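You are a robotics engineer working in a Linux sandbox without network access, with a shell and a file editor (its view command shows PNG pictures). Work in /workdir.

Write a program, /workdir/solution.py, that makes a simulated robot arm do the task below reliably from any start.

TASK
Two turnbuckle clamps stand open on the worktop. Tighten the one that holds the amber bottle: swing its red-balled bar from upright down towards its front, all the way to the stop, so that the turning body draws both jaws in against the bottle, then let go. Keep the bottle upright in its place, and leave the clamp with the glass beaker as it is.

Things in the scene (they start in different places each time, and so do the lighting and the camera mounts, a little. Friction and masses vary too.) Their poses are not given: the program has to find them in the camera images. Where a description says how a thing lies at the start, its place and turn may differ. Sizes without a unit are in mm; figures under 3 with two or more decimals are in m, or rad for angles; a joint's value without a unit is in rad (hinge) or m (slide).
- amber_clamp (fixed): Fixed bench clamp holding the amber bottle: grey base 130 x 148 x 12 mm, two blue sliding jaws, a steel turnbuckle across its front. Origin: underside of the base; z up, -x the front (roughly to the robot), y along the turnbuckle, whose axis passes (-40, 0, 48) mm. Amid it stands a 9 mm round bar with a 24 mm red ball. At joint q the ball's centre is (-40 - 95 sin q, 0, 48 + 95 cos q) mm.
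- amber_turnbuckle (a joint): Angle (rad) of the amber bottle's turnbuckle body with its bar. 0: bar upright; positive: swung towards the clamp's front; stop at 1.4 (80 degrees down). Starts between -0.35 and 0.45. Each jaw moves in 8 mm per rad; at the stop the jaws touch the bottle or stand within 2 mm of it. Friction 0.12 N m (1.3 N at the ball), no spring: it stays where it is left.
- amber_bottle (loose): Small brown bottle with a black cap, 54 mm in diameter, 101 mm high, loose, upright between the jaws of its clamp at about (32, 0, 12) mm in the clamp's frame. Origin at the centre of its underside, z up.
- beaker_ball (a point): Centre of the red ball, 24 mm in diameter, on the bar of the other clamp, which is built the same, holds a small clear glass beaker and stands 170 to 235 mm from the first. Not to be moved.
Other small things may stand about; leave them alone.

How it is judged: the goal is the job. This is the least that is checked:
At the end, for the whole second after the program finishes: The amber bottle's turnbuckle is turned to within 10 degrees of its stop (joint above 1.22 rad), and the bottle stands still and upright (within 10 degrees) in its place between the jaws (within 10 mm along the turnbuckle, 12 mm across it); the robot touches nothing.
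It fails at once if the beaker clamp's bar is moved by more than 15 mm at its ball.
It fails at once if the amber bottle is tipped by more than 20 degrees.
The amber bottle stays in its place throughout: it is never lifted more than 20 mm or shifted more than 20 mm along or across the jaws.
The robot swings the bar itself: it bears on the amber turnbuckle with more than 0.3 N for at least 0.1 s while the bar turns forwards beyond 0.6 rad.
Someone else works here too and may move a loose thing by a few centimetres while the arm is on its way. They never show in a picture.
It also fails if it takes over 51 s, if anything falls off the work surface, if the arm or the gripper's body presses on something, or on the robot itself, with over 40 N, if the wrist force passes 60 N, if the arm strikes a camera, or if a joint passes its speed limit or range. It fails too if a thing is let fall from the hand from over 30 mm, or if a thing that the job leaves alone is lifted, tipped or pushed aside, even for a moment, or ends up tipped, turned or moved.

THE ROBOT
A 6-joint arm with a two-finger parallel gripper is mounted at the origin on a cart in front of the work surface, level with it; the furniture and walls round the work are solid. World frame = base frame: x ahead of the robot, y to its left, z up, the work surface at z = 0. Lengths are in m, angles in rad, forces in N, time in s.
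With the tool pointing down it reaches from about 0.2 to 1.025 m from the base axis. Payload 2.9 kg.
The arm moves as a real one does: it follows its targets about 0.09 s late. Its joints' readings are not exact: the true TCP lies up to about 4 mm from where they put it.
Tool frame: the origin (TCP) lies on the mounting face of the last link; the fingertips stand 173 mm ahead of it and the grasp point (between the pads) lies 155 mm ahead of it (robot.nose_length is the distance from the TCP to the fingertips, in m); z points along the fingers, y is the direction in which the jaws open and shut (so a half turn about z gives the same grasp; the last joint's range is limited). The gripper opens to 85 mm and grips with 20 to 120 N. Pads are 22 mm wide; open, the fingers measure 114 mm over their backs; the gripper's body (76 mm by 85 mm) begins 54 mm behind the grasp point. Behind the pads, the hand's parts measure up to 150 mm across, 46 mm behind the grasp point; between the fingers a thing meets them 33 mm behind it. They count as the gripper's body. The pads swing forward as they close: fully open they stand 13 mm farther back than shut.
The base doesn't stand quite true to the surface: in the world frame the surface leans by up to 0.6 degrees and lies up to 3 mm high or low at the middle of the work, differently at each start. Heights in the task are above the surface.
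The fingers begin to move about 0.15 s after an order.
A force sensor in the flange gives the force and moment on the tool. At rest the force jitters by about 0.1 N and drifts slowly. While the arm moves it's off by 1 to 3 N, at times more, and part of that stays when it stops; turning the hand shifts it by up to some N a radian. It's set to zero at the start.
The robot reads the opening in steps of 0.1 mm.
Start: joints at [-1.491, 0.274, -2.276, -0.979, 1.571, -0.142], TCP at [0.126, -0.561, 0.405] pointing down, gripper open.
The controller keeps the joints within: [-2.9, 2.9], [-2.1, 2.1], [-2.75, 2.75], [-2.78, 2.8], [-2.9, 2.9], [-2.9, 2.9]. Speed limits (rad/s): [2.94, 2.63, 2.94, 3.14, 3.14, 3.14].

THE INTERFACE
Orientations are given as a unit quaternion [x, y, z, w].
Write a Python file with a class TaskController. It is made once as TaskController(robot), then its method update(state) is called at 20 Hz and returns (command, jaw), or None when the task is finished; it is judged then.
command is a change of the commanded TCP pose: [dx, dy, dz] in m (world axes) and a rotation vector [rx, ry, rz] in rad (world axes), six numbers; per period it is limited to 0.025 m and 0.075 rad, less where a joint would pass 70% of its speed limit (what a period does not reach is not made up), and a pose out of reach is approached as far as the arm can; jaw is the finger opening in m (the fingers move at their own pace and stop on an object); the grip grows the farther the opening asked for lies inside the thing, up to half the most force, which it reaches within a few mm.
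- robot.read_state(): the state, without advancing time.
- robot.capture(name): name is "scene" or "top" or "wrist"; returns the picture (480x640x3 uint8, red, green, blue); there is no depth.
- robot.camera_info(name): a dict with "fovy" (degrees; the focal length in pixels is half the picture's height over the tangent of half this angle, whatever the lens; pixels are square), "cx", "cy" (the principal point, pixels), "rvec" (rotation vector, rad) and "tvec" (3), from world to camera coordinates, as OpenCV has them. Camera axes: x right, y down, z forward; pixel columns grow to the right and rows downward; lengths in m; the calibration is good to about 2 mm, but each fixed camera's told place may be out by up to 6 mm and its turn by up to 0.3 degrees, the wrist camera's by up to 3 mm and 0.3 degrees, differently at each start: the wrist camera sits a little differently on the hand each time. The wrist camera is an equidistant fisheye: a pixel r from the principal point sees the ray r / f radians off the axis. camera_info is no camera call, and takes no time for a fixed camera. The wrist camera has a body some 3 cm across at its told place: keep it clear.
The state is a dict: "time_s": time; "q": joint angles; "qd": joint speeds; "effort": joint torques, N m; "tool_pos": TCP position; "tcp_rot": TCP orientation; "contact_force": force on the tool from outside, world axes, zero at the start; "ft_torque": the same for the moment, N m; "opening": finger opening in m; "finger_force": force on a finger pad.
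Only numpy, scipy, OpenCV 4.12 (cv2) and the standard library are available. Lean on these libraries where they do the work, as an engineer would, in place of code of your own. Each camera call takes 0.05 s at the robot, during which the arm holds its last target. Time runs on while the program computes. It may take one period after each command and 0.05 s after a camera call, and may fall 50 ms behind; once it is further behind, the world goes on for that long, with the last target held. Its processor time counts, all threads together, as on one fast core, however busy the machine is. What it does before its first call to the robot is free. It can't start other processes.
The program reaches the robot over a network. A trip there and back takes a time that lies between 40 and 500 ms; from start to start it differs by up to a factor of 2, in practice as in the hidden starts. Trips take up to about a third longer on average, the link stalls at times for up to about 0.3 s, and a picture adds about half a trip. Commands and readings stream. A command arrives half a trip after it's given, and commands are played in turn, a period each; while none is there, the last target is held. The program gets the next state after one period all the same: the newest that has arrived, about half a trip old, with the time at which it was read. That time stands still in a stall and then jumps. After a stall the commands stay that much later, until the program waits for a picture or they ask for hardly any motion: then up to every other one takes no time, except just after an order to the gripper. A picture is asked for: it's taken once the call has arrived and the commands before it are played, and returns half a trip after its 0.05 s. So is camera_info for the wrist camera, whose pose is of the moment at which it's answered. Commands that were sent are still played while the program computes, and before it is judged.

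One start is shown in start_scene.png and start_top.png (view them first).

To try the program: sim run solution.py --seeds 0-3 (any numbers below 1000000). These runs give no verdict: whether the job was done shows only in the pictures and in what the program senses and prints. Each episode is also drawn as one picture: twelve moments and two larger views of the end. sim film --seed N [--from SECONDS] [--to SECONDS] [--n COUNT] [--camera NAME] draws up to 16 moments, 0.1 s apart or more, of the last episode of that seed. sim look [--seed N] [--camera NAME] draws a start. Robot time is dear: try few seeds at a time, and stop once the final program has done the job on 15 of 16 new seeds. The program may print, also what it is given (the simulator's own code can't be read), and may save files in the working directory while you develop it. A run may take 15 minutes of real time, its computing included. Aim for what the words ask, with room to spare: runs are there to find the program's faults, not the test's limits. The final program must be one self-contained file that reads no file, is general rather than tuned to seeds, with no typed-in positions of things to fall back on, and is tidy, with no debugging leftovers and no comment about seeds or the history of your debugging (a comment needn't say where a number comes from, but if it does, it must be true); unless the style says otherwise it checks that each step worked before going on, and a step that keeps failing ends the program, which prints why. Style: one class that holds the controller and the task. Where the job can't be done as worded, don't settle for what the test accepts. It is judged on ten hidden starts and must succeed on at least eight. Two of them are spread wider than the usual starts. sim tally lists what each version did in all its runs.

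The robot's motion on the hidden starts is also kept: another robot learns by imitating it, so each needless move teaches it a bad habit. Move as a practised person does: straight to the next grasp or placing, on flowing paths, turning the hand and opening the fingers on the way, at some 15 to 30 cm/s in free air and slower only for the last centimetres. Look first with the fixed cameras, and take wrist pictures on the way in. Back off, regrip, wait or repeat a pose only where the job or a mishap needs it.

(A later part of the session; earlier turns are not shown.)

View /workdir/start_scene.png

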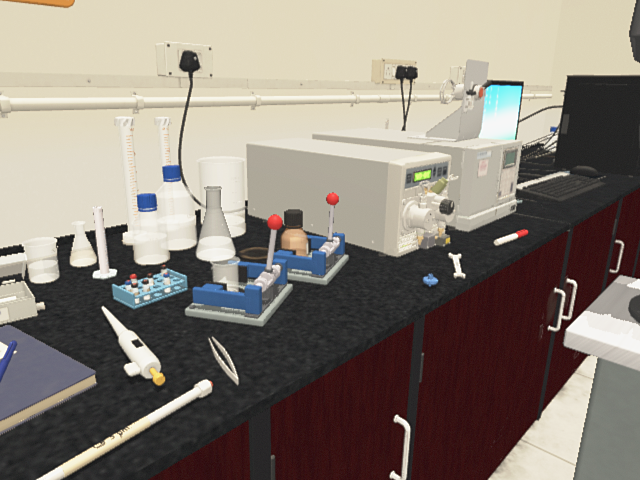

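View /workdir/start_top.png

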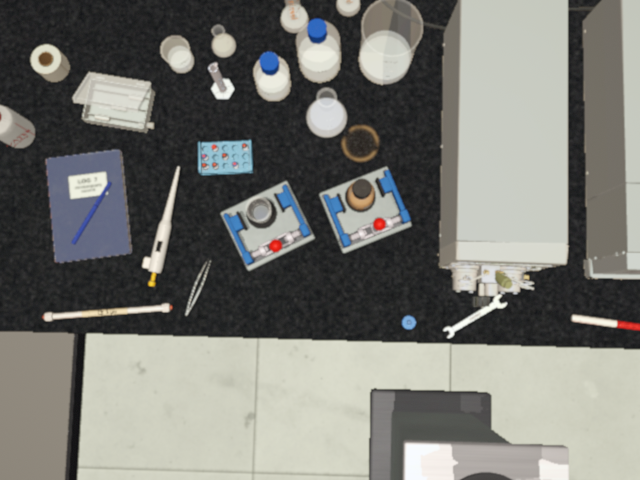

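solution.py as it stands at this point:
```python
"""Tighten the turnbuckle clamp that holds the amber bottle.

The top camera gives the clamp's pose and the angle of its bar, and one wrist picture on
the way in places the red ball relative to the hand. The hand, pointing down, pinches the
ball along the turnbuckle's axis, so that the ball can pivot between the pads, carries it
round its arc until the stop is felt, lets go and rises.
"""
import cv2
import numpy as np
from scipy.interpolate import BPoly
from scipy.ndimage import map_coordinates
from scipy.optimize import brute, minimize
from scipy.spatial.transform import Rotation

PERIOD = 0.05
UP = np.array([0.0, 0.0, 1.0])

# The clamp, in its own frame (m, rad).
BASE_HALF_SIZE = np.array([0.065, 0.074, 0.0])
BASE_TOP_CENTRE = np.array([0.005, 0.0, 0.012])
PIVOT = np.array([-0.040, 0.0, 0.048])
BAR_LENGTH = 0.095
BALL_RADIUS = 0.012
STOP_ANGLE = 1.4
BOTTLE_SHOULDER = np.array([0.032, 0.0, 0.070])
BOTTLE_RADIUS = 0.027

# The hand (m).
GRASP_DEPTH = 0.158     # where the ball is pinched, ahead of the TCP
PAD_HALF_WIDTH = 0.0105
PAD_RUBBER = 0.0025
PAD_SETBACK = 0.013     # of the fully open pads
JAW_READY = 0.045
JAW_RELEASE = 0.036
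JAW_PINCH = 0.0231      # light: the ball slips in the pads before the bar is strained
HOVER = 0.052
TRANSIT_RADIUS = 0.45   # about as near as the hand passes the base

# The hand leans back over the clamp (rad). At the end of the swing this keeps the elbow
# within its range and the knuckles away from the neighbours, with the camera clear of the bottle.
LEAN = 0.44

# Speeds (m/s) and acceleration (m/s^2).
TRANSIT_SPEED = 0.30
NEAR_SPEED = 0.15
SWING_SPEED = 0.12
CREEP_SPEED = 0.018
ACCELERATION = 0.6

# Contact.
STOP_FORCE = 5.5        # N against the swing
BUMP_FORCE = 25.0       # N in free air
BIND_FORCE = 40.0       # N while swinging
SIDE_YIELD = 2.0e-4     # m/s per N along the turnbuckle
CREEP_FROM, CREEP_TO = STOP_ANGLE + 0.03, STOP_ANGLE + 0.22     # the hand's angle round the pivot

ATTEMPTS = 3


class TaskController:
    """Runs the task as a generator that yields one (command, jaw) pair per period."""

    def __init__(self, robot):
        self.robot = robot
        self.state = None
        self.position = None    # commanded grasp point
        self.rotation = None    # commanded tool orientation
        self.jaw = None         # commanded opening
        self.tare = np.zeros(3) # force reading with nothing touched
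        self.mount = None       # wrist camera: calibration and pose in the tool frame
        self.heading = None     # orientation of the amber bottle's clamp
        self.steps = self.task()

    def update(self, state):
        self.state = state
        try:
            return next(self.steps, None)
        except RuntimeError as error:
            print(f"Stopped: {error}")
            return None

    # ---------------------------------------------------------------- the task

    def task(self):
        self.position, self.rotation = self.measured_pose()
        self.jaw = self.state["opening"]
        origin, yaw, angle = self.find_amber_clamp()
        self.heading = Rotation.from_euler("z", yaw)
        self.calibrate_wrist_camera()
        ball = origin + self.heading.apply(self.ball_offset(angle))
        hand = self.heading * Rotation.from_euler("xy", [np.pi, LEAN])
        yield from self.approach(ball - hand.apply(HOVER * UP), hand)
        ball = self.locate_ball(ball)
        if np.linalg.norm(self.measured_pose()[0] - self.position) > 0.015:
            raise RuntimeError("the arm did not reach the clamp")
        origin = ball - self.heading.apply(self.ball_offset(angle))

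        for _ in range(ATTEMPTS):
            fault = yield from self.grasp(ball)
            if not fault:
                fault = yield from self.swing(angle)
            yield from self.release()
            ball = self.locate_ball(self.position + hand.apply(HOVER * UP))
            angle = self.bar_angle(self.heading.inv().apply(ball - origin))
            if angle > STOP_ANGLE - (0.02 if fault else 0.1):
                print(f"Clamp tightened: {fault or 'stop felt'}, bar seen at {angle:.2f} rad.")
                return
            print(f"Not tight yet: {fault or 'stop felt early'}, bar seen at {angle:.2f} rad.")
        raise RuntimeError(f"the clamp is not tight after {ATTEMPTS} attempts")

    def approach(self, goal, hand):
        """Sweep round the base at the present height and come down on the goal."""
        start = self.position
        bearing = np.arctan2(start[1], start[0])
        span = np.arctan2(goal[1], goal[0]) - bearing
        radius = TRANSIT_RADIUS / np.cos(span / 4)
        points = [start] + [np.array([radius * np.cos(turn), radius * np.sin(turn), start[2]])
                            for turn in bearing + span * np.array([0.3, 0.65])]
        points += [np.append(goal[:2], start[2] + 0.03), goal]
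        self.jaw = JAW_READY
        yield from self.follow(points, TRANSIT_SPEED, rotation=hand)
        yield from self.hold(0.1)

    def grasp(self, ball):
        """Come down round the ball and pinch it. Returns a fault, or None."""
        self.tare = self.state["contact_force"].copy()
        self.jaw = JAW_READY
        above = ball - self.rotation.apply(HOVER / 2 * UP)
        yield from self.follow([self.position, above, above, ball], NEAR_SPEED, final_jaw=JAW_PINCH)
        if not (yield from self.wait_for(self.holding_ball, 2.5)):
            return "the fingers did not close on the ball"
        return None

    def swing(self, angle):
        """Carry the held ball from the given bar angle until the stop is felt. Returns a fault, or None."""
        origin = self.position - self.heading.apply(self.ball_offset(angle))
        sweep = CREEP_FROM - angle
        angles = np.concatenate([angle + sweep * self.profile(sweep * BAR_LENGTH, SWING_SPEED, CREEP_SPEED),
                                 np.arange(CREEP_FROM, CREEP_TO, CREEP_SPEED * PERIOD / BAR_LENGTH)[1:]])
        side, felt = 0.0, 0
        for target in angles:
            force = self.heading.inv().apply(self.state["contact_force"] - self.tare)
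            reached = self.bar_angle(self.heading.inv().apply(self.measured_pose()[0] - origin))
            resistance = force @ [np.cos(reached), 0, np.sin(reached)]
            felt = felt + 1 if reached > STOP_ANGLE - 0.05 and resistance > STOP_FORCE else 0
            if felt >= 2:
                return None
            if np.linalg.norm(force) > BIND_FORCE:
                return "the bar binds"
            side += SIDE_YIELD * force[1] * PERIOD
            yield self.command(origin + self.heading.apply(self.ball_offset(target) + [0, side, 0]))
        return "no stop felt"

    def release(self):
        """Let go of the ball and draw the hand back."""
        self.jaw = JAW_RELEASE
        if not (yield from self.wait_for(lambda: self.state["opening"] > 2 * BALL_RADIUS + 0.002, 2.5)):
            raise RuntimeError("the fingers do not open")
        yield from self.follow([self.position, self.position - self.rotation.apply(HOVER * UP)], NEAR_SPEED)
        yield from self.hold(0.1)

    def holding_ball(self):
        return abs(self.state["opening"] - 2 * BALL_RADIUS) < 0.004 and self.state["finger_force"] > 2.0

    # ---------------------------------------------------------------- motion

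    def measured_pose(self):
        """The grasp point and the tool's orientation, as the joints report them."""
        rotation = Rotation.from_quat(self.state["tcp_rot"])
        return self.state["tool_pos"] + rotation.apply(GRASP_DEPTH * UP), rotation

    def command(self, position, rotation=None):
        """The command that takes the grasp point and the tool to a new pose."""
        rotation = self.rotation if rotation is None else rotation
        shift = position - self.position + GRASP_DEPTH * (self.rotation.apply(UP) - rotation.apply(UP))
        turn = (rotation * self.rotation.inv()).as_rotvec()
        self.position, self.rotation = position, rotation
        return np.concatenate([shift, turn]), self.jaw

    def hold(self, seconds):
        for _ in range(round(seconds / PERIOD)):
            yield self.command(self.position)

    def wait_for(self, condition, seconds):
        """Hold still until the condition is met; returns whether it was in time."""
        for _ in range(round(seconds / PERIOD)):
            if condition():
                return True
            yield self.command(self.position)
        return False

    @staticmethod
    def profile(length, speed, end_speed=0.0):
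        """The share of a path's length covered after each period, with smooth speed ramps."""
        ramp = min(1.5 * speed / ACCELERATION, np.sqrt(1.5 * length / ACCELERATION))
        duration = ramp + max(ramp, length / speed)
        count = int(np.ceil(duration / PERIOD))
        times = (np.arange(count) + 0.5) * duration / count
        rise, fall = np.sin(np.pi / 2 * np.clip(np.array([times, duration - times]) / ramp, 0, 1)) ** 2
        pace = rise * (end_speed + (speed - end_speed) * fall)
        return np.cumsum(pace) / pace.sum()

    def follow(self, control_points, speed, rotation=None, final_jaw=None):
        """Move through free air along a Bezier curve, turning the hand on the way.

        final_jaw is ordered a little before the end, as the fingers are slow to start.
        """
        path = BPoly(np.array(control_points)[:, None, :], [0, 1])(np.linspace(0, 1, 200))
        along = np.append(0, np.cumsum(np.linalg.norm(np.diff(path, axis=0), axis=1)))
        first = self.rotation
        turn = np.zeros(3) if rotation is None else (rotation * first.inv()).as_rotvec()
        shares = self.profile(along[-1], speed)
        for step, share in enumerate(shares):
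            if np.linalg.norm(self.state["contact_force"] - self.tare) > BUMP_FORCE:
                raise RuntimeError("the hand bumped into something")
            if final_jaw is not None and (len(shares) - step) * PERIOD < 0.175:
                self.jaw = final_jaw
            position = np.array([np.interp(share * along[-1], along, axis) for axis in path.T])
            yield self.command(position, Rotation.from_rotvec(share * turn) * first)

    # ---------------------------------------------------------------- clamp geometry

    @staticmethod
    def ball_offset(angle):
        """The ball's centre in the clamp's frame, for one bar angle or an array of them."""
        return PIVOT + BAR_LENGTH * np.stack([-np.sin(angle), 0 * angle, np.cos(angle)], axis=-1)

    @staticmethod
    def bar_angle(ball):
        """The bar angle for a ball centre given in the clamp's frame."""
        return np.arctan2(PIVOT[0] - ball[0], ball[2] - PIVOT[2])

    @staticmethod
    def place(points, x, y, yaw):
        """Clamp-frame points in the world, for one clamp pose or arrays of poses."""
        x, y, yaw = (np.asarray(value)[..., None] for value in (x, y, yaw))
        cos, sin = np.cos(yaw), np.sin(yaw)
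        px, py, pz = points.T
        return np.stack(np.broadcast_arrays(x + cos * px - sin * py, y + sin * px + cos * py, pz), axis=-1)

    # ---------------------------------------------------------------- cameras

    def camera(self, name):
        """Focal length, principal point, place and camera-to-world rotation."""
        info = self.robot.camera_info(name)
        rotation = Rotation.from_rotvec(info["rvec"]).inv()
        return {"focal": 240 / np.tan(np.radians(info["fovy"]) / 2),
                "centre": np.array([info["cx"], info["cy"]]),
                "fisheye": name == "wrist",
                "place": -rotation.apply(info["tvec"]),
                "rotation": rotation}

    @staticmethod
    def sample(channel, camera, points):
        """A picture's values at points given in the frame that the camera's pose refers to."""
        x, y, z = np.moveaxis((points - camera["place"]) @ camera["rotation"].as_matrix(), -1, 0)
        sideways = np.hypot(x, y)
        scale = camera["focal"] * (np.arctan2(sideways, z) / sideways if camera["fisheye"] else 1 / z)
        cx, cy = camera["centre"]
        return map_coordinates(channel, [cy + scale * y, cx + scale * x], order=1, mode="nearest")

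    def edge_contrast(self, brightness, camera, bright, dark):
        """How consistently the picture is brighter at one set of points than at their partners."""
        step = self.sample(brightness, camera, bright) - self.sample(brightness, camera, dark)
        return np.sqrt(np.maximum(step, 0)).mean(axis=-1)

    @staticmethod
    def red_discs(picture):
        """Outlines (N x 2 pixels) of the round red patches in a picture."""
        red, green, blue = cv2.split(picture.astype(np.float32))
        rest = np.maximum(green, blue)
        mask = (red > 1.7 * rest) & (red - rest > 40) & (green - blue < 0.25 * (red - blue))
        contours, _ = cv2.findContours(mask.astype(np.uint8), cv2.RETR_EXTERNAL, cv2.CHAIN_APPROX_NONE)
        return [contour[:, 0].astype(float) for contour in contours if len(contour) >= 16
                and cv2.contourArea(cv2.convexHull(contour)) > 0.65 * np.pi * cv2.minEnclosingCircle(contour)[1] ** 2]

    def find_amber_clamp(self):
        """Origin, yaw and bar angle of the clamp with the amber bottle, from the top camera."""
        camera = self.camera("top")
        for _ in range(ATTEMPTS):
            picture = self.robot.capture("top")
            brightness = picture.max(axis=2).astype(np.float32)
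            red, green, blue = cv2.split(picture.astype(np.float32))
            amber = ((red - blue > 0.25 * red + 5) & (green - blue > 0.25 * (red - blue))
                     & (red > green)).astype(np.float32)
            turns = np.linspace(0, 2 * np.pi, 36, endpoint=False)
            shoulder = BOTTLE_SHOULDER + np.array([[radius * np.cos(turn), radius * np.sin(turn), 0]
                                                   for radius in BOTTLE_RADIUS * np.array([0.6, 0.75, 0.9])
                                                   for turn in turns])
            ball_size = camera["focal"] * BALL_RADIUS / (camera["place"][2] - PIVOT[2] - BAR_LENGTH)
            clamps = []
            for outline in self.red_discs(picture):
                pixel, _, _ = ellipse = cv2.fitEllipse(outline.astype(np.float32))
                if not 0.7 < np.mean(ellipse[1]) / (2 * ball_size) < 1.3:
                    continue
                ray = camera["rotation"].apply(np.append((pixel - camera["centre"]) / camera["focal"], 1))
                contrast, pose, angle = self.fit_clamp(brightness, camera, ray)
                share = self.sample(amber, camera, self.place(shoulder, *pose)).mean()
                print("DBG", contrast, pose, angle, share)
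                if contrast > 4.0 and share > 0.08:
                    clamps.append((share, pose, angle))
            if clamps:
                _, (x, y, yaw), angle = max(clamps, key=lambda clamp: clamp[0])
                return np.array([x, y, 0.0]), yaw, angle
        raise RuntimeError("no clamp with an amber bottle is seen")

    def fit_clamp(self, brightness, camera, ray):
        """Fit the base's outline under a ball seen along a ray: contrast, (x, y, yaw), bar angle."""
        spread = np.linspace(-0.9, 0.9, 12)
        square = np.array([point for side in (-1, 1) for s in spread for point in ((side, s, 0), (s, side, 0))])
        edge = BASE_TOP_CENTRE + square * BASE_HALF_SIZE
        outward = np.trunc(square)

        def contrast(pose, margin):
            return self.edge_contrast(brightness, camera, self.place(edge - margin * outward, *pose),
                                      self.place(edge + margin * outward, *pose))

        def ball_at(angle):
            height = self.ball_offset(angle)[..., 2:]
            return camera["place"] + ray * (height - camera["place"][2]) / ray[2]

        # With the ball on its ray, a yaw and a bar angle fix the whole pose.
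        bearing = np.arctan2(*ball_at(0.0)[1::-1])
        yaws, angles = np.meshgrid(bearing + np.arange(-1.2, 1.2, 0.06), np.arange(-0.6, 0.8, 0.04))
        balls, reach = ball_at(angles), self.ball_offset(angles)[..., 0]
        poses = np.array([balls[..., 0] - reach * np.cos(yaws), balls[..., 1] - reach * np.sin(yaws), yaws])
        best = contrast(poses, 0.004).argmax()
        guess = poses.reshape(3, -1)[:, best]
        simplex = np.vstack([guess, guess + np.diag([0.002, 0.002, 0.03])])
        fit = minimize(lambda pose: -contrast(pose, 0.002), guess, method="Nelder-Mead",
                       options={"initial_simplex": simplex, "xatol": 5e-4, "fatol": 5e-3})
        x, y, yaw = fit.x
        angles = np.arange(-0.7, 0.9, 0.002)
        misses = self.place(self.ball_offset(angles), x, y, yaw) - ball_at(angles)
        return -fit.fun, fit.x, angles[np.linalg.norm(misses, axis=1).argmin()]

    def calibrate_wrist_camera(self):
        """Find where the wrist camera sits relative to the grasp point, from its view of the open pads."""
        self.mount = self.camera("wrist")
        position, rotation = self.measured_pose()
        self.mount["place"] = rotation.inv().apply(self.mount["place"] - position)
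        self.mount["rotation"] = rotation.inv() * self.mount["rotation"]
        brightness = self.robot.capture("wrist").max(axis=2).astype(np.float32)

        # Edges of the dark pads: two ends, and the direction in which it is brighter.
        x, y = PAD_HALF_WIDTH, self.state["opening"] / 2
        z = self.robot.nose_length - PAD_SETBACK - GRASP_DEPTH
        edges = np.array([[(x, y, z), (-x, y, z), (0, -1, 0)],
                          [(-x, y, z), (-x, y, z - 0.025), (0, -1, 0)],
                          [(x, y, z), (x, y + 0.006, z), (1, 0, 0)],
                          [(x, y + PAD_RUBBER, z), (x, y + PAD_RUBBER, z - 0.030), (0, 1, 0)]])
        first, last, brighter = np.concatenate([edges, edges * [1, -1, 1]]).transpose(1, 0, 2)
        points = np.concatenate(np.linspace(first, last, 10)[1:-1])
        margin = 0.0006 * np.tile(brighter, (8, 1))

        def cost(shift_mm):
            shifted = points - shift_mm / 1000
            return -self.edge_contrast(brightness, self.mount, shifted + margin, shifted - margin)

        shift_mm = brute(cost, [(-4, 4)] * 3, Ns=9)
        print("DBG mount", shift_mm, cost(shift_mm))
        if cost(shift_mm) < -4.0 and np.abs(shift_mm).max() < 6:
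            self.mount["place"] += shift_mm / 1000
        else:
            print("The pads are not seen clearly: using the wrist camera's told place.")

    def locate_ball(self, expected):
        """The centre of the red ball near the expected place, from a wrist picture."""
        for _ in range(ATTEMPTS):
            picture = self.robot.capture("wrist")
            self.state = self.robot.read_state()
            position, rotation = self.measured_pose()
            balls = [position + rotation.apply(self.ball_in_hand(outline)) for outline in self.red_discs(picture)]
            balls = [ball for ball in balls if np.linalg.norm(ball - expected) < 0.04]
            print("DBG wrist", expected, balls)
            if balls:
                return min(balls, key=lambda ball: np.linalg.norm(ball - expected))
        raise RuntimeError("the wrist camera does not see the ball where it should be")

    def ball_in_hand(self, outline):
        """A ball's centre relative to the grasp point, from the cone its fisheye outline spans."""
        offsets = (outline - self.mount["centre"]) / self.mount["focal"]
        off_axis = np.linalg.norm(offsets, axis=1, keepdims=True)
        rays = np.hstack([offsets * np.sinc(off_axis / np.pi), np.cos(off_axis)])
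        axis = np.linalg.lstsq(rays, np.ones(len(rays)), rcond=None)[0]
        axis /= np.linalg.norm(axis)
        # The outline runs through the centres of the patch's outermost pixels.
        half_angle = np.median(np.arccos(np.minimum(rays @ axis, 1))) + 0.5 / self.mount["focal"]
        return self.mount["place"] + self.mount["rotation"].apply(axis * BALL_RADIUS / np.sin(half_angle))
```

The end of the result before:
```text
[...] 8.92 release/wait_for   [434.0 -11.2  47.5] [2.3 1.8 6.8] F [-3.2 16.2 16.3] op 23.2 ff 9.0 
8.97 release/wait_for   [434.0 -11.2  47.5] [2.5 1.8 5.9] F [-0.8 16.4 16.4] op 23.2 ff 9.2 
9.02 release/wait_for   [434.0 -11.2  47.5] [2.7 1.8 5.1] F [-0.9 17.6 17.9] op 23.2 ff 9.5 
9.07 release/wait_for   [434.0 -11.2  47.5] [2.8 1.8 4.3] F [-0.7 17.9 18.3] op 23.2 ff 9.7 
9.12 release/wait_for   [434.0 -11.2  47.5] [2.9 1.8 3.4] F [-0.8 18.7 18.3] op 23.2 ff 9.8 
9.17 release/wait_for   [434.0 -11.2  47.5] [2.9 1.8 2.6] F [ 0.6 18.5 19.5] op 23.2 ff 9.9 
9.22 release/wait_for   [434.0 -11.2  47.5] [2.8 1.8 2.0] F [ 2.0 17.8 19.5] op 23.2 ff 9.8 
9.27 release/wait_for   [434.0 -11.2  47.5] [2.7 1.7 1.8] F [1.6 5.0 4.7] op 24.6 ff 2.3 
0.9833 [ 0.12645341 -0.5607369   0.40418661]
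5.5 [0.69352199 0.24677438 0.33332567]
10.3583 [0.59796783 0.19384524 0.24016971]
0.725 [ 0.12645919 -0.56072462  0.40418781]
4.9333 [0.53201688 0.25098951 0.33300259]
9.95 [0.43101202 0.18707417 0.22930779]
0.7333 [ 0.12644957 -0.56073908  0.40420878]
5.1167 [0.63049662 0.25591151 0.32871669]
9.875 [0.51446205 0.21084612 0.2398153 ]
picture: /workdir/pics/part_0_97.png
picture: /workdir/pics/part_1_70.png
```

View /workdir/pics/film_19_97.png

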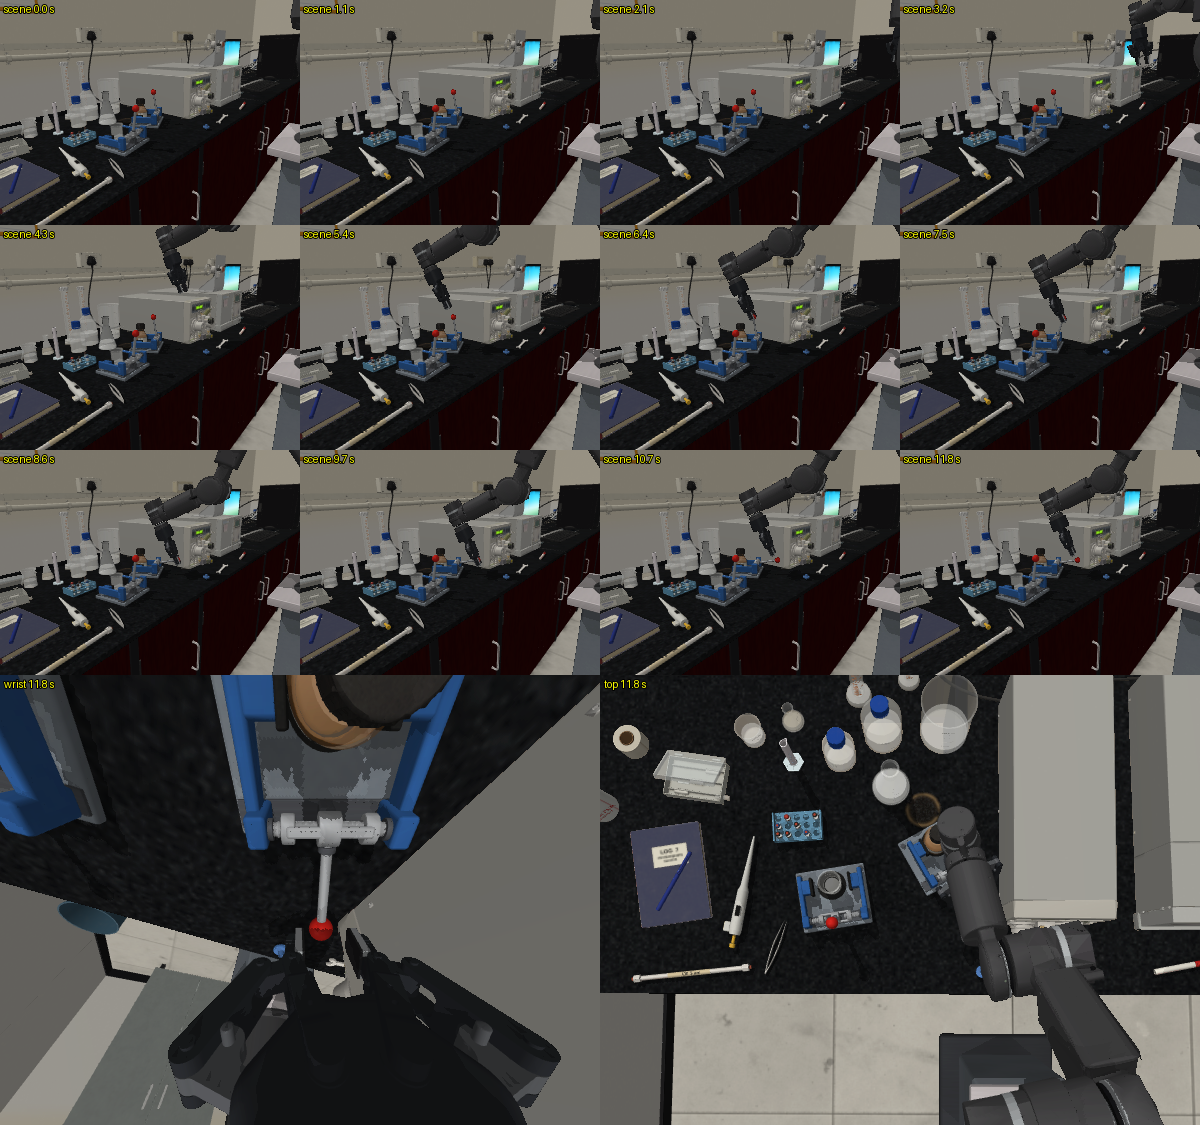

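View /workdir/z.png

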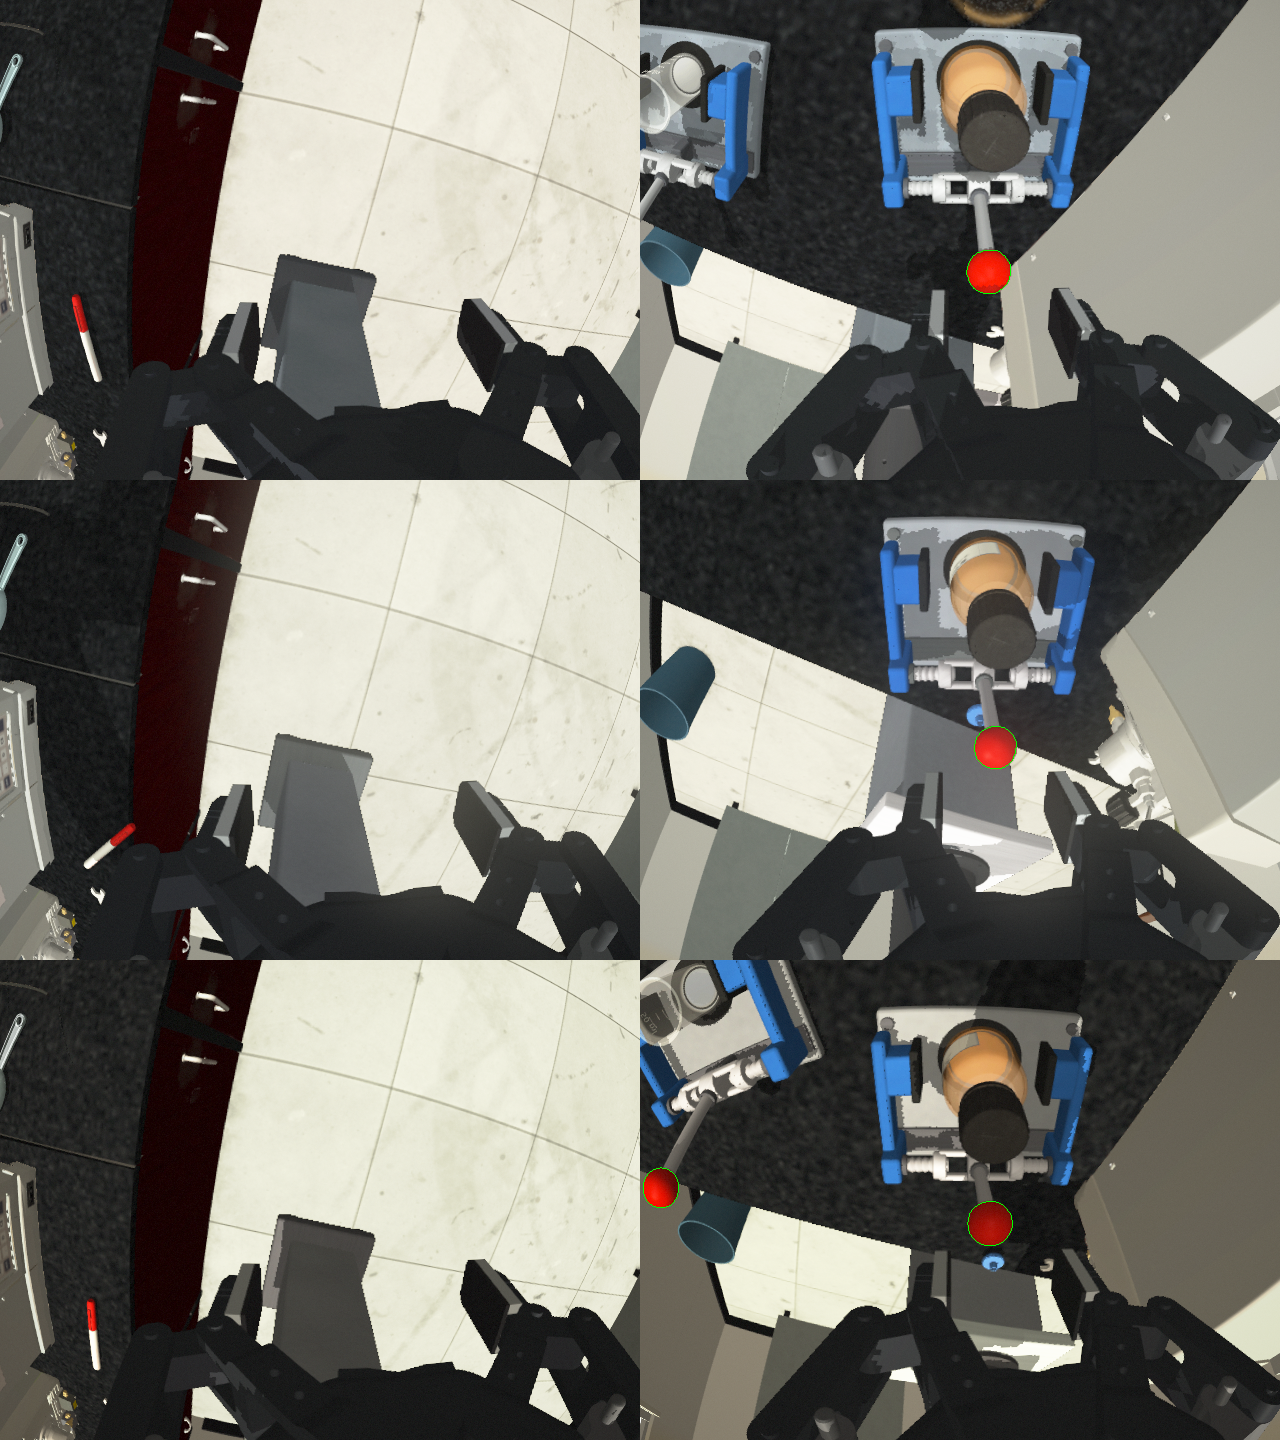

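```bash
cd /workdir; python3 - <<'E'
import re
s=open('solution.py').read()
def rep(a,b):
    global s
    assert a in s,a
    s=s.replace(a,b)
s=re.sub(r'.*print\("DBG.*\n','',s)
rep('''        axis = np.linalg.lstsq(rays, np.ones(len(rays)), rcond=None)[0]
        axis /= np.linalg.norm(axis)
        # The outline runs through the centres of the patch's outermost pixels.
        half_angle = np.median(np.arccos(np.minimum(rays @ axis, 1))) + 0.5 / self.mount["focal"]
''','''        pixel = 1 / self.mount["focal"]
        on_rim = np.ones(len(rays), bool)
        for _ in range(3):      # refit without the notch where the bar hides the ball
            axis = np.linalg.lstsq(rays[on_rim], np.ones(on_rim.sum()), rcond=None)[0]
            axis /= np.linalg.norm(axis)
            spread = np.arccos(np.minimum(rays @ axis, 1))
            on_rim = spread > np.median(spread) - pixel
        # The outline runs through the centres of the patch's outermost pixels.
        half_angle = np.median(spread[on_rim]) + pixel / 2
''')
rep('rotation=None, final_jaw=None):','rotation=None, final_jaw=None, guarded=True):')
rep('''            if np.linalg.norm(self.state["contact_force"] - self.tare) > BUMP''','''            if guarded and np.linalg.norm(self.state["contact_force"] - self.tare) > BUMP''')
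rep('''        yield from self.follow([self.position, self.position - self.rotation.apply(HOVER * UP)], NEAR_SPEED)
''','''        clear = self.position - self.rotation.apply(HOVER * UP)
        yield from self.follow([self.position, clear], NEAR_SPEED, guarded=False)
''')
rep('''                pixel, _, _ = ellipse = cv2.fitEllipse(outline.astype(np.float32))
                if not 0.7 < np.mean(ellipse[1]) / (2 * ball_size) < 1.3:''','''                pixel, diameters, _ = cv2.fitEllipse(outline.astype(np.float32))
                if not 0.7 < np.mean(diameters) / (2 * ball_size) < 1.3:''')
rep('''            self.state = self.robot.read_state()
''','''            self.state = self.robot.read_state()
            if np.abs(self.state["qd"]).max() > 0.15:       # the pose would not match the picture
                continue
''')
rep('(0.02 if fault else 0.1)','(0.0 if fault else 0.06)')
rep('''        sweep = CREEP_FROM - angle
''','''        sweep = max(CREEP_FROM - angle, 0.01)
''')
rep('np.arange(CREEP_FROM, CREEP_TO,','np.arange(angle + sweep, CREEP_TO,')
rep('''The hand, pointing down, pinches the
ball along the turnbuckle's axis, so that the ball can pivot between the pads, carries it
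round its arc until the stop is felt, lets go and rises.''','''The hand pinches the ball lightly
along the turnbuckle's axis, so that it can pivot between the pads, carries it round its
arc until the stop is felt, lets go, draws back and checks the bar's angle.''')
rep('''        self.state = None
        self.position = None    # commanded grasp point
        self.rotation = None    # commanded tool orientation
        self.jaw = None         # commanded opening
        self.tare = np.zeros(3) # force reading with nothing touched
        self.mount = None       # wrist camera: calibration and pose in the tool frame
        self.heading = None     # orientation''','''        self.state = None
        self.position = None        # commanded grasp point
        self.rotation = None        # commanded tool orientation
        self.jaw = None             # commanded opening
        self.tare = np.zeros(3)     # force reading with nothing touched
        self.mount = None           # wrist camera: lens, and pose relative to the grasp point
        self.heading = None         # orientation''')
open('solution.py','w').write(s)
import pickle,glob,numpy as np,solution as S
from scipy.spatial.transform import Rotation as R
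for f in glob.glob('log/*'):
    log,pics,H,m=pickle.load(open(f,'rb'));c=S.TaskController(None);c.mount=m;B=[]
    for n,p,st in pics[2:]:
        c.state=st;g,rot=c.measured_pose();B.append(min((g+rot.apply(c.ball_in_hand(x)) for x in c.red_discs(p)),key=lambda b:np.linalg.norm(b-g)));print(np.abs(st['qd']).max().round(3),end=' ')
    print(f,H.inv().apply(B[1]-B[0]).round(4))
E
cat > inj.py <<'E'
_T2 = TaskController
class TaskController(_T2):
    n=0
    def grasp(s, ball):
        s.n+=1
        if s.n==1: ball=ball-s.rotation.apply([0,0,.035])
        return (yield from super().grasp(ball))
    def swing(s, angle):
        for i,c in enumerate(super().swing(angle)):
            yield c
            if s.n==2 and i==15:
                yield from s.hold(.3); return "injected"
        return None
E
rm log/*; cat solution.py tail.py inj.py > dev.py; sim run dev.py --seeds 4; cat solution.py
```

```text
0.013 0.022 log/562.pkl [-0.1062  0.0008 -0.0771]
0.002 0.029 log/593.pkl [-0.1128  0.0016 -0.0768]
0.023 0.015 log/140.pkl [-0.1285  0.0008 -0.0749]
0.028 0.014 log/977.pkl [-0.0737  0.0008 -0.0762]
seed 4: ran (17.96 s, 0.06 s of it while the program computed)
  peaks (forces smoothed over 0.04 s; joint_speed as a share of its limit): {'wrist_N': 24.51, 'joint_speed': 0.23}
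  printed:
    Not tight yet: the fingers did not close on the ball, bar seen at 0.39 rad.
    Not tight yet: injected, bar seen at 1.18 rad.
    Clamp tightened: stop felt, bar seen at 1.40 rad.
    log 761
seed 4 drawn, picture: /workdir/pics/film_20_4.png
1 run
"""Tighten the turnbuckle clamp that holds the amber bottle.

The top camera gives the clamp's pose and the angle of its bar, and one wrist picture on
the way in places the red ball relative to the hand. The hand pinches the ball lightly
along the turnbuckle's axis, so that it can pivot between the pads, carries it round its
arc until the stop is felt, lets go, draws back and checks the bar's angle.
"""
import cv2
import numpy as np
from scipy.interpolate import BPoly
from scipy.ndimage import map_coordinates
from scipy.optimize import brute, minimize
from scipy.spatial.transform import Rotation

PERIOD = 0.05
UP = np.array([0.0, 0.0, 1.0])

# The clamp, in its own frame (m, rad).
BASE_HALF_SIZE = np.array([0.065, 0.074, 0.0])
BASE_TOP_CENTRE = np.array([0.005, 0.0, 0.012])
PIVOT = np.array([-0.040, 0.0, 0.048])
BAR_LENGTH = 0.095
BALL_RADIUS = 0.012
STOP_ANGLE = 1.4
BOTTLE_SHOULDER = np.array([0.032, 0.0, 0.070])
BOTTLE_RADIUS = 0.027

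# The hand (m).
GRASP_DEPTH = 0.158     # where the ball is pinched, ahead of the TCP
PAD_HALF_WIDTH = 0.0105
PAD_RUBBER = 0.0025
PAD_SETBACK = 0.013     # of the fully open pads
JAW_READY = 0.045
JAW_RELEASE = 0.036
JAW_PINCH = 0.0231      # light: the ball slips in the pads before the bar is strained
HOVER = 0.052
TRANSIT_RADIUS = 0.45   # about as near as the hand passes the base

# The hand leans back over the clamp (rad). At the end of the swing this keeps the elbow
# within its range and the knuckles away from the neighbours, with the camera clear of the bottle.
LEAN = 0.44

# Speeds (m/s) and acceleration (m/s^2).
TRANSIT_SPEED = 0.30
NEAR_SPEED = 0.15
SWING_SPEED = 0.12
CREEP_SPEED = 0.018
ACCELERATION = 0.6

# Contact.
STOP_FORCE = 5.5        # N against the swing
BUMP_FORCE = 25.0       # N in free air
BIND_FORCE = 40.0       # N while swinging
SIDE_YIELD = 2.0e-4     # m/s per N along the turnbuckle
CREEP_FROM, CREEP_TO = STOP_ANGLE + 0.03, STOP_ANGLE + 0.22     # the hand's angle round the pivot

ATTEMPTS = 3


class TaskController:
    """Runs the task as a generator that yields one (command, jaw) pair per period."""

    def __init__(self, robot):
        self.robot = robot
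        self.state = None
        self.position = None        # commanded grasp point
        self.rotation = None        # commanded tool orientation
        self.jaw = None             # commanded opening
        self.tare = np.zeros(3)     # force reading with nothing touched
        self.mount = None           # wrist camera: lens, and pose relative to the grasp point
        self.heading = None         # orientation of the amber bottle's clamp
        self.steps = self.task()

    def update(self, state):
        self.state = state
        try:
            return next(self.steps, None)
        except RuntimeError as error:
            print(f"Stopped: {error}")
            return None

    # ---------------------------------------------------------------- the task

    def task(self):
        self.position, self.rotation = self.measured_pose()
        self.jaw = self.state["opening"]
        origin, yaw, angle = self.find_amber_clamp()
        self.heading = Rotation.from_euler("z", yaw)
        self.calibrate_wrist_camera()
        ball = origin + self.heading.apply(self.ball_offset(angle))
        hand = self.heading * Rotation.from_euler("xy", [np.pi, LEAN])
        yield from self.approach(ball - hand.apply(HOVER * UP), hand)
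        ball = self.locate_ball(ball)
        if np.linalg.norm(self.measured_pose()[0] - self.position) > 0.015:
            raise RuntimeError("the arm did not reach the clamp")
        origin = ball - self.heading.apply(self.ball_offset(angle))

        for _ in range(ATTEMPTS):
            fault = yield from self.grasp(ball)
            if not fault:
                fault = yield from self.swing(angle)
            yield from self.release()
            ball = self.locate_ball(self.position + hand.apply(HOVER * UP))
            angle = self.bar_angle(self.heading.inv().apply(ball - origin))
            if angle > STOP_ANGLE - (0.0 if fault else 0.06):
                print(f"Clamp tightened: {fault or 'stop felt'}, bar seen at {angle:.2f} rad.")
                return
            print(f"Not tight yet: {fault or 'stop felt early'}, bar seen at {angle:.2f} rad.")
        raise RuntimeError(f"the clamp is not tight after {ATTEMPTS} attempts")

    def approach(self, goal, hand):
        """Sweep round the base at the present height and come down on the goal."""
        start = self.position
        bearing = np.arctan2(start[1], start[0])
        span = np.arctan2(goal[1], goal[0]) - bearing
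        radius = TRANSIT_RADIUS / np.cos(span / 4)
        points = [start] + [np.array([radius * np.cos(turn), radius * np.sin(turn), start[2]])
                            for turn in bearing + span * np.array([0.3, 0.65])]
        points += [np.append(goal[:2], start[2] + 0.03), goal]
        self.jaw = JAW_READY
        yield from self.follow(points, TRANSIT_SPEED, rotation=hand)
        yield from self.hold(0.1)

    def grasp(self, ball):
        """Come down round the ball and pinch it. Returns a fault, or None."""
        self.tare = self.state["contact_force"].copy()
        self.jaw = JAW_READY
        above = ball - self.rotation.apply(HOVER / 2 * UP)
        yield from self.follow([self.position, above, above, ball], NEAR_SPEED, final_jaw=JAW_PINCH)
        if not (yield from self.wait_for(self.holding_ball, 2.5)):
            return "the fingers did not close on the ball"
        return None

    def swing(self, angle):
        """Carry the held ball from the given bar angle until the stop is felt. Returns a fault, or None."""
        origin = self.position - self.heading.apply(self.ball_offset(angle))
        sweep = max(CREEP_FROM - angle, 0.01)
        angles = np.concatenate([angle + sweep * self.profile(sweep * BAR_LENGTH, SWING_SPEED, CREEP_SPEED),
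                                 np.arange(angle + sweep, CREEP_TO, CREEP_SPEED * PERIOD / BAR_LENGTH)[1:]])
        side, felt = 0.0, 0
        for target in angles:
            force = self.heading.inv().apply(self.state["contact_force"] - self.tare)
            reached = self.bar_angle(self.heading.inv().apply(self.measured_pose()[0] - origin))
            resistance = force @ [np.cos(reached), 0, np.sin(reached)]
            felt = felt + 1 if reached > STOP_ANGLE - 0.05 and resistance > STOP_FORCE else 0
            if felt >= 2:
                return None
            if np.linalg.norm(force) > BIND_FORCE:
                return "the bar binds"
            side += SIDE_YIELD * force[1] * PERIOD
            yield self.command(origin + self.heading.apply(self.ball_offset(target) + [0, side, 0]))
        return "no stop felt"

    def release(self):
        """Let go of the ball and draw the hand back."""
        self.jaw = JAW_RELEASE
        if not (yield from self.wait_for(lambda: self.state["opening"] > 2 * BALL_RADIUS + 0.002, 2.5)):
            raise RuntimeError("the fingers do not open")
        clear = self.position - self.rotation.apply(HOVER * UP)
        yield from self.follow([self.position, clear], NEAR_SPEED, guarded=False)
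        yield from self.hold(0.1)

    def holding_ball(self):
        return abs(self.state["opening"] - 2 * BALL_RADIUS) < 0.004 and self.state["finger_force"] > 2.0

    # ---------------------------------------------------------------- motion

    def measured_pose(self):
        """The grasp point and the tool's orientation, as the joints report them."""
        rotation = Rotation.from_quat(self.state["tcp_rot"])
        return self.state["tool_pos"] + rotation.apply(GRASP_DEPTH * UP), rotation

    def command(self, position, rotation=None):
        """The command that takes the grasp point and the tool to a new pose."""
        rotation = self.rotation if rotation is None else rotation
        shift = position - self.position + GRASP_DEPTH * (self.rotation.apply(UP) - rotation.apply(UP))
        turn = (rotation * self.rotation.inv()).as_rotvec()
        self.position, self.rotation = position, rotation
        return np.concatenate([shift, turn]), self.jaw

    def hold(self, seconds):
        for _ in range(round(seconds / PERIOD)):
            yield self.command(self.position)

    def wait_for(self, condition, seconds):
        """Hold still until the condition is met; returns whether it was in time."""
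        for _ in range(round(seconds / PERIOD)):
            if condition():
                return True
            yield self.command(self.position)
        return False

    @staticmethod
    def profile(length, speed, end_speed=0.0):
        """The share of a path's length covered after each period, with smooth speed ramps."""
        ramp = min(1.5 * speed / ACCELERATION, np.sqrt(1.5 * length / ACCELERATION))
        duration = ramp + max(ramp, length / speed)
        count = int(np.ceil(duration / PERIOD))
        times = (np.arange(count) + 0.5) * duration / count
        rise, fall = np.sin(np.pi / 2 * np.clip(np.array([times, duration - times]) / ramp, 0, 1)) ** 2
        pace = rise * (end_speed + (speed - end_speed) * fall)
        return np.cumsum(pace) / pace.sum()

    def follow(self, control_points, speed, rotation=None, final_jaw=None, guarded=True):
        """Move through free air along a Bezier curve, turning the hand on the way.

        final_jaw is ordered a little before the end, as the fingers are slow to start.
        """
        path = BPoly(np.array(control_points)[:, None, :], [0, 1])(np.linspace(0, 1, 200))
        along = np.append(0, np.cumsum(np.linalg.norm(np.diff(path, axis=0), axis=1)))
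        first = self.rotation
        turn = np.zeros(3) if rotation is None else (rotation * first.inv()).as_rotvec()
        shares = self.profile(along[-1], speed)
        for step, share in enumerate(shares):
            if guarded and np.linalg.norm(self.state["contact_force"] - self.tare) > BUMP_FORCE:
                raise RuntimeError("the hand bumped into something")
            if final_jaw is not None and (len(shares) - step) * PERIOD < 0.175:
                self.jaw = final_jaw
            position = np.array([np.interp(share * along[-1], along, axis) for axis in path.T])
            yield self.command(position, Rotation.from_rotvec(share * turn) * first)

    # ---------------------------------------------------------------- clamp geometry

    @staticmethod
    def ball_offset(angle):
        """The ball's centre in the clamp's frame, for one bar angle or an array of them."""
        return PIVOT + BAR_LENGTH * np.stack([-np.sin(angle), 0 * angle, np.cos(angle)], axis=-1)

    @staticmethod
    def bar_angle(ball):
        """The bar angle for a ball centre given in the clamp's frame."""
        return np.arctan2(PIVOT[0] - ball[0], ball[2] - PIVOT[2])

    @staticmethod
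    def place(points, x, y, yaw):
        """Clamp-frame points in the world, for one clamp pose or arrays of poses."""
        x, y, yaw = (np.asarray(value)[..., None] for value in (x, y, yaw))
        cos, sin = np.cos(yaw), np.sin(yaw)
        px, py, pz = points.T
        return np.stack(np.broadcast_arrays(x + cos * px - sin * py, y + sin * px + cos * py, pz), axis=-1)

    # ---------------------------------------------------------------- cameras

    def camera(self, name):
        """Focal length, principal point, place and camera-to-world rotation."""
        info = self.robot.camera_info(name)
        rotation = Rotation.from_rotvec(info["rvec"]).inv()
        return {"focal": 240 / np.tan(np.radians(info["fovy"]) / 2),
                "centre": np.array([info["cx"], info["cy"]]),
                "fisheye": name == "wrist",
                "place": -rotation.apply(info["tvec"]),
                "rotation": rotation}

    @staticmethod
    def sample(channel, camera, points):
        """A picture's values at points given in the frame that the camera's pose refers to."""
        x, y, z = np.moveaxis((points - camera["place"]) @ camera["rotation"].as_matrix(), -1, 0)
        sideways = np.hypot(x, y)
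        scale = camera["focal"] * (np.arctan2(sideways, z) / sideways if camera["fisheye"] else 1 / z)
        cx, cy = camera["centre"]
        return map_coordinates(channel, [cy + scale * y, cx + scale * x], order=1, mode="nearest")

    def edge_contrast(self, brightness, camera, bright, dark):
        """How consistently the picture is brighter at one set of points than at their partners."""
        step = self.sample(brightness, camera, bright) - self.sample(brightness, camera, dark)
        return np.sqrt(np.maximum(step, 0)).mean(axis=-1)

    @staticmethod
    def red_discs(picture):
        """Outlines (N x 2 pixels) of the round red patches in a picture."""
        red, green, blue = cv2.split(picture.astype(np.float32))
        rest = np.maximum(green, blue)
        mask = (red > 1.7 * rest) & (red - rest > 40) & (green - blue < 0.25 * (red - blue))
        contours, _ = cv2.findContours(mask.astype(np.uint8), cv2.RETR_EXTERNAL, cv2.CHAIN_APPROX_NONE)
        return [contour[:, 0].astype(float) for contour in contours if len(contour) >= 16
                and cv2.contourArea(cv2.convexHull(contour)) > 0.65 * np.pi * cv2.minEnclosingCircle(contour)[1] ** 2]

    def find_amber_clamp(self):
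        """Origin, yaw and bar angle of the clamp with the amber bottle, from the top camera."""
        camera = self.camera("top")
        for _ in range(ATTEMPTS):
            picture = self.robot.capture("top")
            brightness = picture.max(axis=2).astype(np.float32)
            red, green, blue = cv2.split(picture.astype(np.float32))
            amber = ((red - blue > 0.25 * red + 5) & (green - blue > 0.25 * (red - blue))
                     & (red > green)).astype(np.float32)
            turns = np.linspace(0, 2 * np.pi, 36, endpoint=False)
            shoulder = BOTTLE_SHOULDER + np.array([[radius * np.cos(turn), radius * np.sin(turn), 0]
                                                   for radius in BOTTLE_RADIUS * np.array([0.6, 0.75, 0.9])
                                                   for turn in turns])
            ball_size = camera["focal"] * BALL_RADIUS / (camera["place"][2] - PIVOT[2] - BAR_LENGTH)
            clamps = []
            for outline in self.red_discs(picture):
                pixel, diameters, _ = cv2.fitEllipse(outline.astype(np.float32))
                if not 0.7 < np.mean(diameters) / (2 * ball_size) < 1.3:
                    continue
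                ray = camera["rotation"].apply(np.append((pixel - camera["centre"]) / camera["focal"], 1))
                contrast, pose, angle = self.fit_clamp(brightness, camera, ray)
                share = self.sample(amber, camera, self.place(shoulder, *pose)).mean()
                if contrast > 4.0 and share > 0.08:
                    clamps.append((share, pose, angle))
            if clamps:
                _, (x, y, yaw), angle = max(clamps, key=lambda clamp: clamp[0])
                return np.array([x, y, 0.0]), yaw, angle
        raise RuntimeError("no clamp with an amber bottle is seen")

    def fit_clamp(self, brightness, camera, ray):
        """Fit the base's outline under a ball seen along a ray: contrast, (x, y, yaw), bar angle."""
        spread = np.linspace(-0.9, 0.9, 12)
        square = np.array([point for side in (-1, 1) for s in spread for point in ((side, s, 0), (s, side, 0))])
        edge = BASE_TOP_CENTRE + square * BASE_HALF_SIZE
        outward = np.trunc(square)

        def contrast(pose, margin):
            return self.edge_contrast(brightness, camera, self.place(edge - margin * outward, *pose),
                                      self.place(edge + margin * outward, *pose))

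        def ball_at(angle):
            height = self.ball_offset(angle)[..., 2:]
            return camera["place"] + ray * (height - camera["place"][2]) / ray[2]

        # With the ball on its ray, a yaw and a bar angle fix the whole pose.
        bearing = np.arctan2(*ball_at(0.0)[1::-1])
        yaws, angles = np.meshgrid(bearing + np.arange(-1.2, 1.2, 0.06), np.arange(-0.6, 0.8, 0.04))
        balls, reach = ball_at(angles), self.ball_offset(angles)[..., 0]
        poses = np.array([balls[..., 0] - reach * np.cos(yaws), balls[..., 1] - reach * np.sin(yaws), yaws])
        best = contrast(poses, 0.004).argmax()
        guess = poses.reshape(3, -1)[:, best]
        simplex = np.vstack([guess, guess + np.diag([0.002, 0.002, 0.03])])
        fit = minimize(lambda pose: -contrast(pose, 0.002), guess, method="Nelder-Mead",
                       options={"initial_simplex": simplex, "xatol": 5e-4, "fatol": 5e-3})
        x, y, yaw = fit.x
        angles = np.arange(-0.7, 0.9, 0.002)
        misses = self.place(self.ball_offset(angles), x, y, yaw) - ball_at(angles)
        return -fit.fun, fit.x, angles[np.linalg.norm(misses, axis=1).argmin()]

    def calibrate_wrist_camera(self):
        """Find where the wrist camera sits relative to the grasp point, from its view of the open pads."""
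        self.mount = self.camera("wrist")
        position, rotation = self.measured_pose()
        self.mount["place"] = rotation.inv().apply(self.mount["place"] - position)
        self.mount["rotation"] = rotation.inv() * self.mount["rotation"]
        brightness = self.robot.capture("wrist").max(axis=2).astype(np.float32)

        # Edges of the dark pads: two ends, and the direction in which it is brighter.
        x, y = PAD_HALF_WIDTH, self.state["opening"] / 2
        z = self.robot.nose_length - PAD_SETBACK - GRASP_DEPTH
        edges = np.array([[(x, y, z), (-x, y, z), (0, -1, 0)],
                          [(-x, y, z), (-x, y, z - 0.025), (0, -1, 0)],
                          [(x, y, z), (x, y + 0.006, z), (1, 0, 0)],
                          [(x, y + PAD_RUBBER, z), (x, y + PAD_RUBBER, z - 0.030), (0, 1, 0)]])
        first, last, brighter = np.concatenate([edges, edges * [1, -1, 1]]).transpose(1, 0, 2)
        points = np.concatenate(np.linspace(first, last, 10)[1:-1])
        margin = 0.0006 * np.tile(brighter, (8, 1))

        def cost(shift_mm):
            shifted = points - shift_mm / 1000
            return -self.edge_contrast(brightness, self.mount, shifted + margin, shifted - margin)

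        shift_mm = brute(cost, [(-4, 4)] * 3, Ns=9)
        if cost(shift_mm) < -4.0 and np.abs(shift_mm).max() < 6:
            self.mount["place"] += shift_mm / 1000
        else:
            print("The pads are not seen clearly: using the wrist camera's told place.")

    def locate_ball(self, expected):
        """The centre of the red ball near the expected place, from a wrist picture."""
        for _ in range(ATTEMPTS):
            picture = self.robot.capture("wrist")
            self.state = self.robot.read_state()
            if np.abs(self.state["qd"]).max() > 0.15:       # the pose would not match the picture
                continue
            position, rotation = self.measured_pose()
            balls = [position + rotation.apply(self.ball_in_hand(outline)) for outline in self.red_discs(picture)]
            balls = [ball for ball in balls if np.linalg.norm(ball - expected) < 0.04]
            if balls:
                return min(balls, key=lambda ball: np.linalg.norm(ball - expected))
        raise RuntimeError("the wrist camera does not see the ball where it should be")

    def ball_in_hand(self, outline):
        """A ball's centre relative to the grasp point, from the cone its fisheye outline spans."""
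        offsets = (outline - self.mount["centre"]) / self.mount["focal"]
        off_axis = np.linalg.norm(offsets, axis=1, keepdims=True)
        rays = np.hstack([offsets * np.sinc(off_axis / np.pi), np.cos(off_axis)])
        pixel = 1 / self.mount["focal"]
        on_rim = np.ones(len(rays), bool)
        for _ in range(3):      # refit without the notch where the bar hides the ball
            axis = np.linalg.lstsq(rays[on_rim], np.ones(on_rim.sum()), rcond=None)[0]
            axis /= np.linalg.norm(axis)
            spread = np.arccos(np.minimum(rays @ axis, 1))
            on_rim = spread > np.median(spread) - pixel
        # The outline runs through the centres of the patch's outermost pixels.
        half_angle = np.median(spread[on_rim]) + pixel / 2
        return self.mount["place"] + self.mount["rotation"].apply(axis * BALL_RADIUS / np.sin(half_angle))
```

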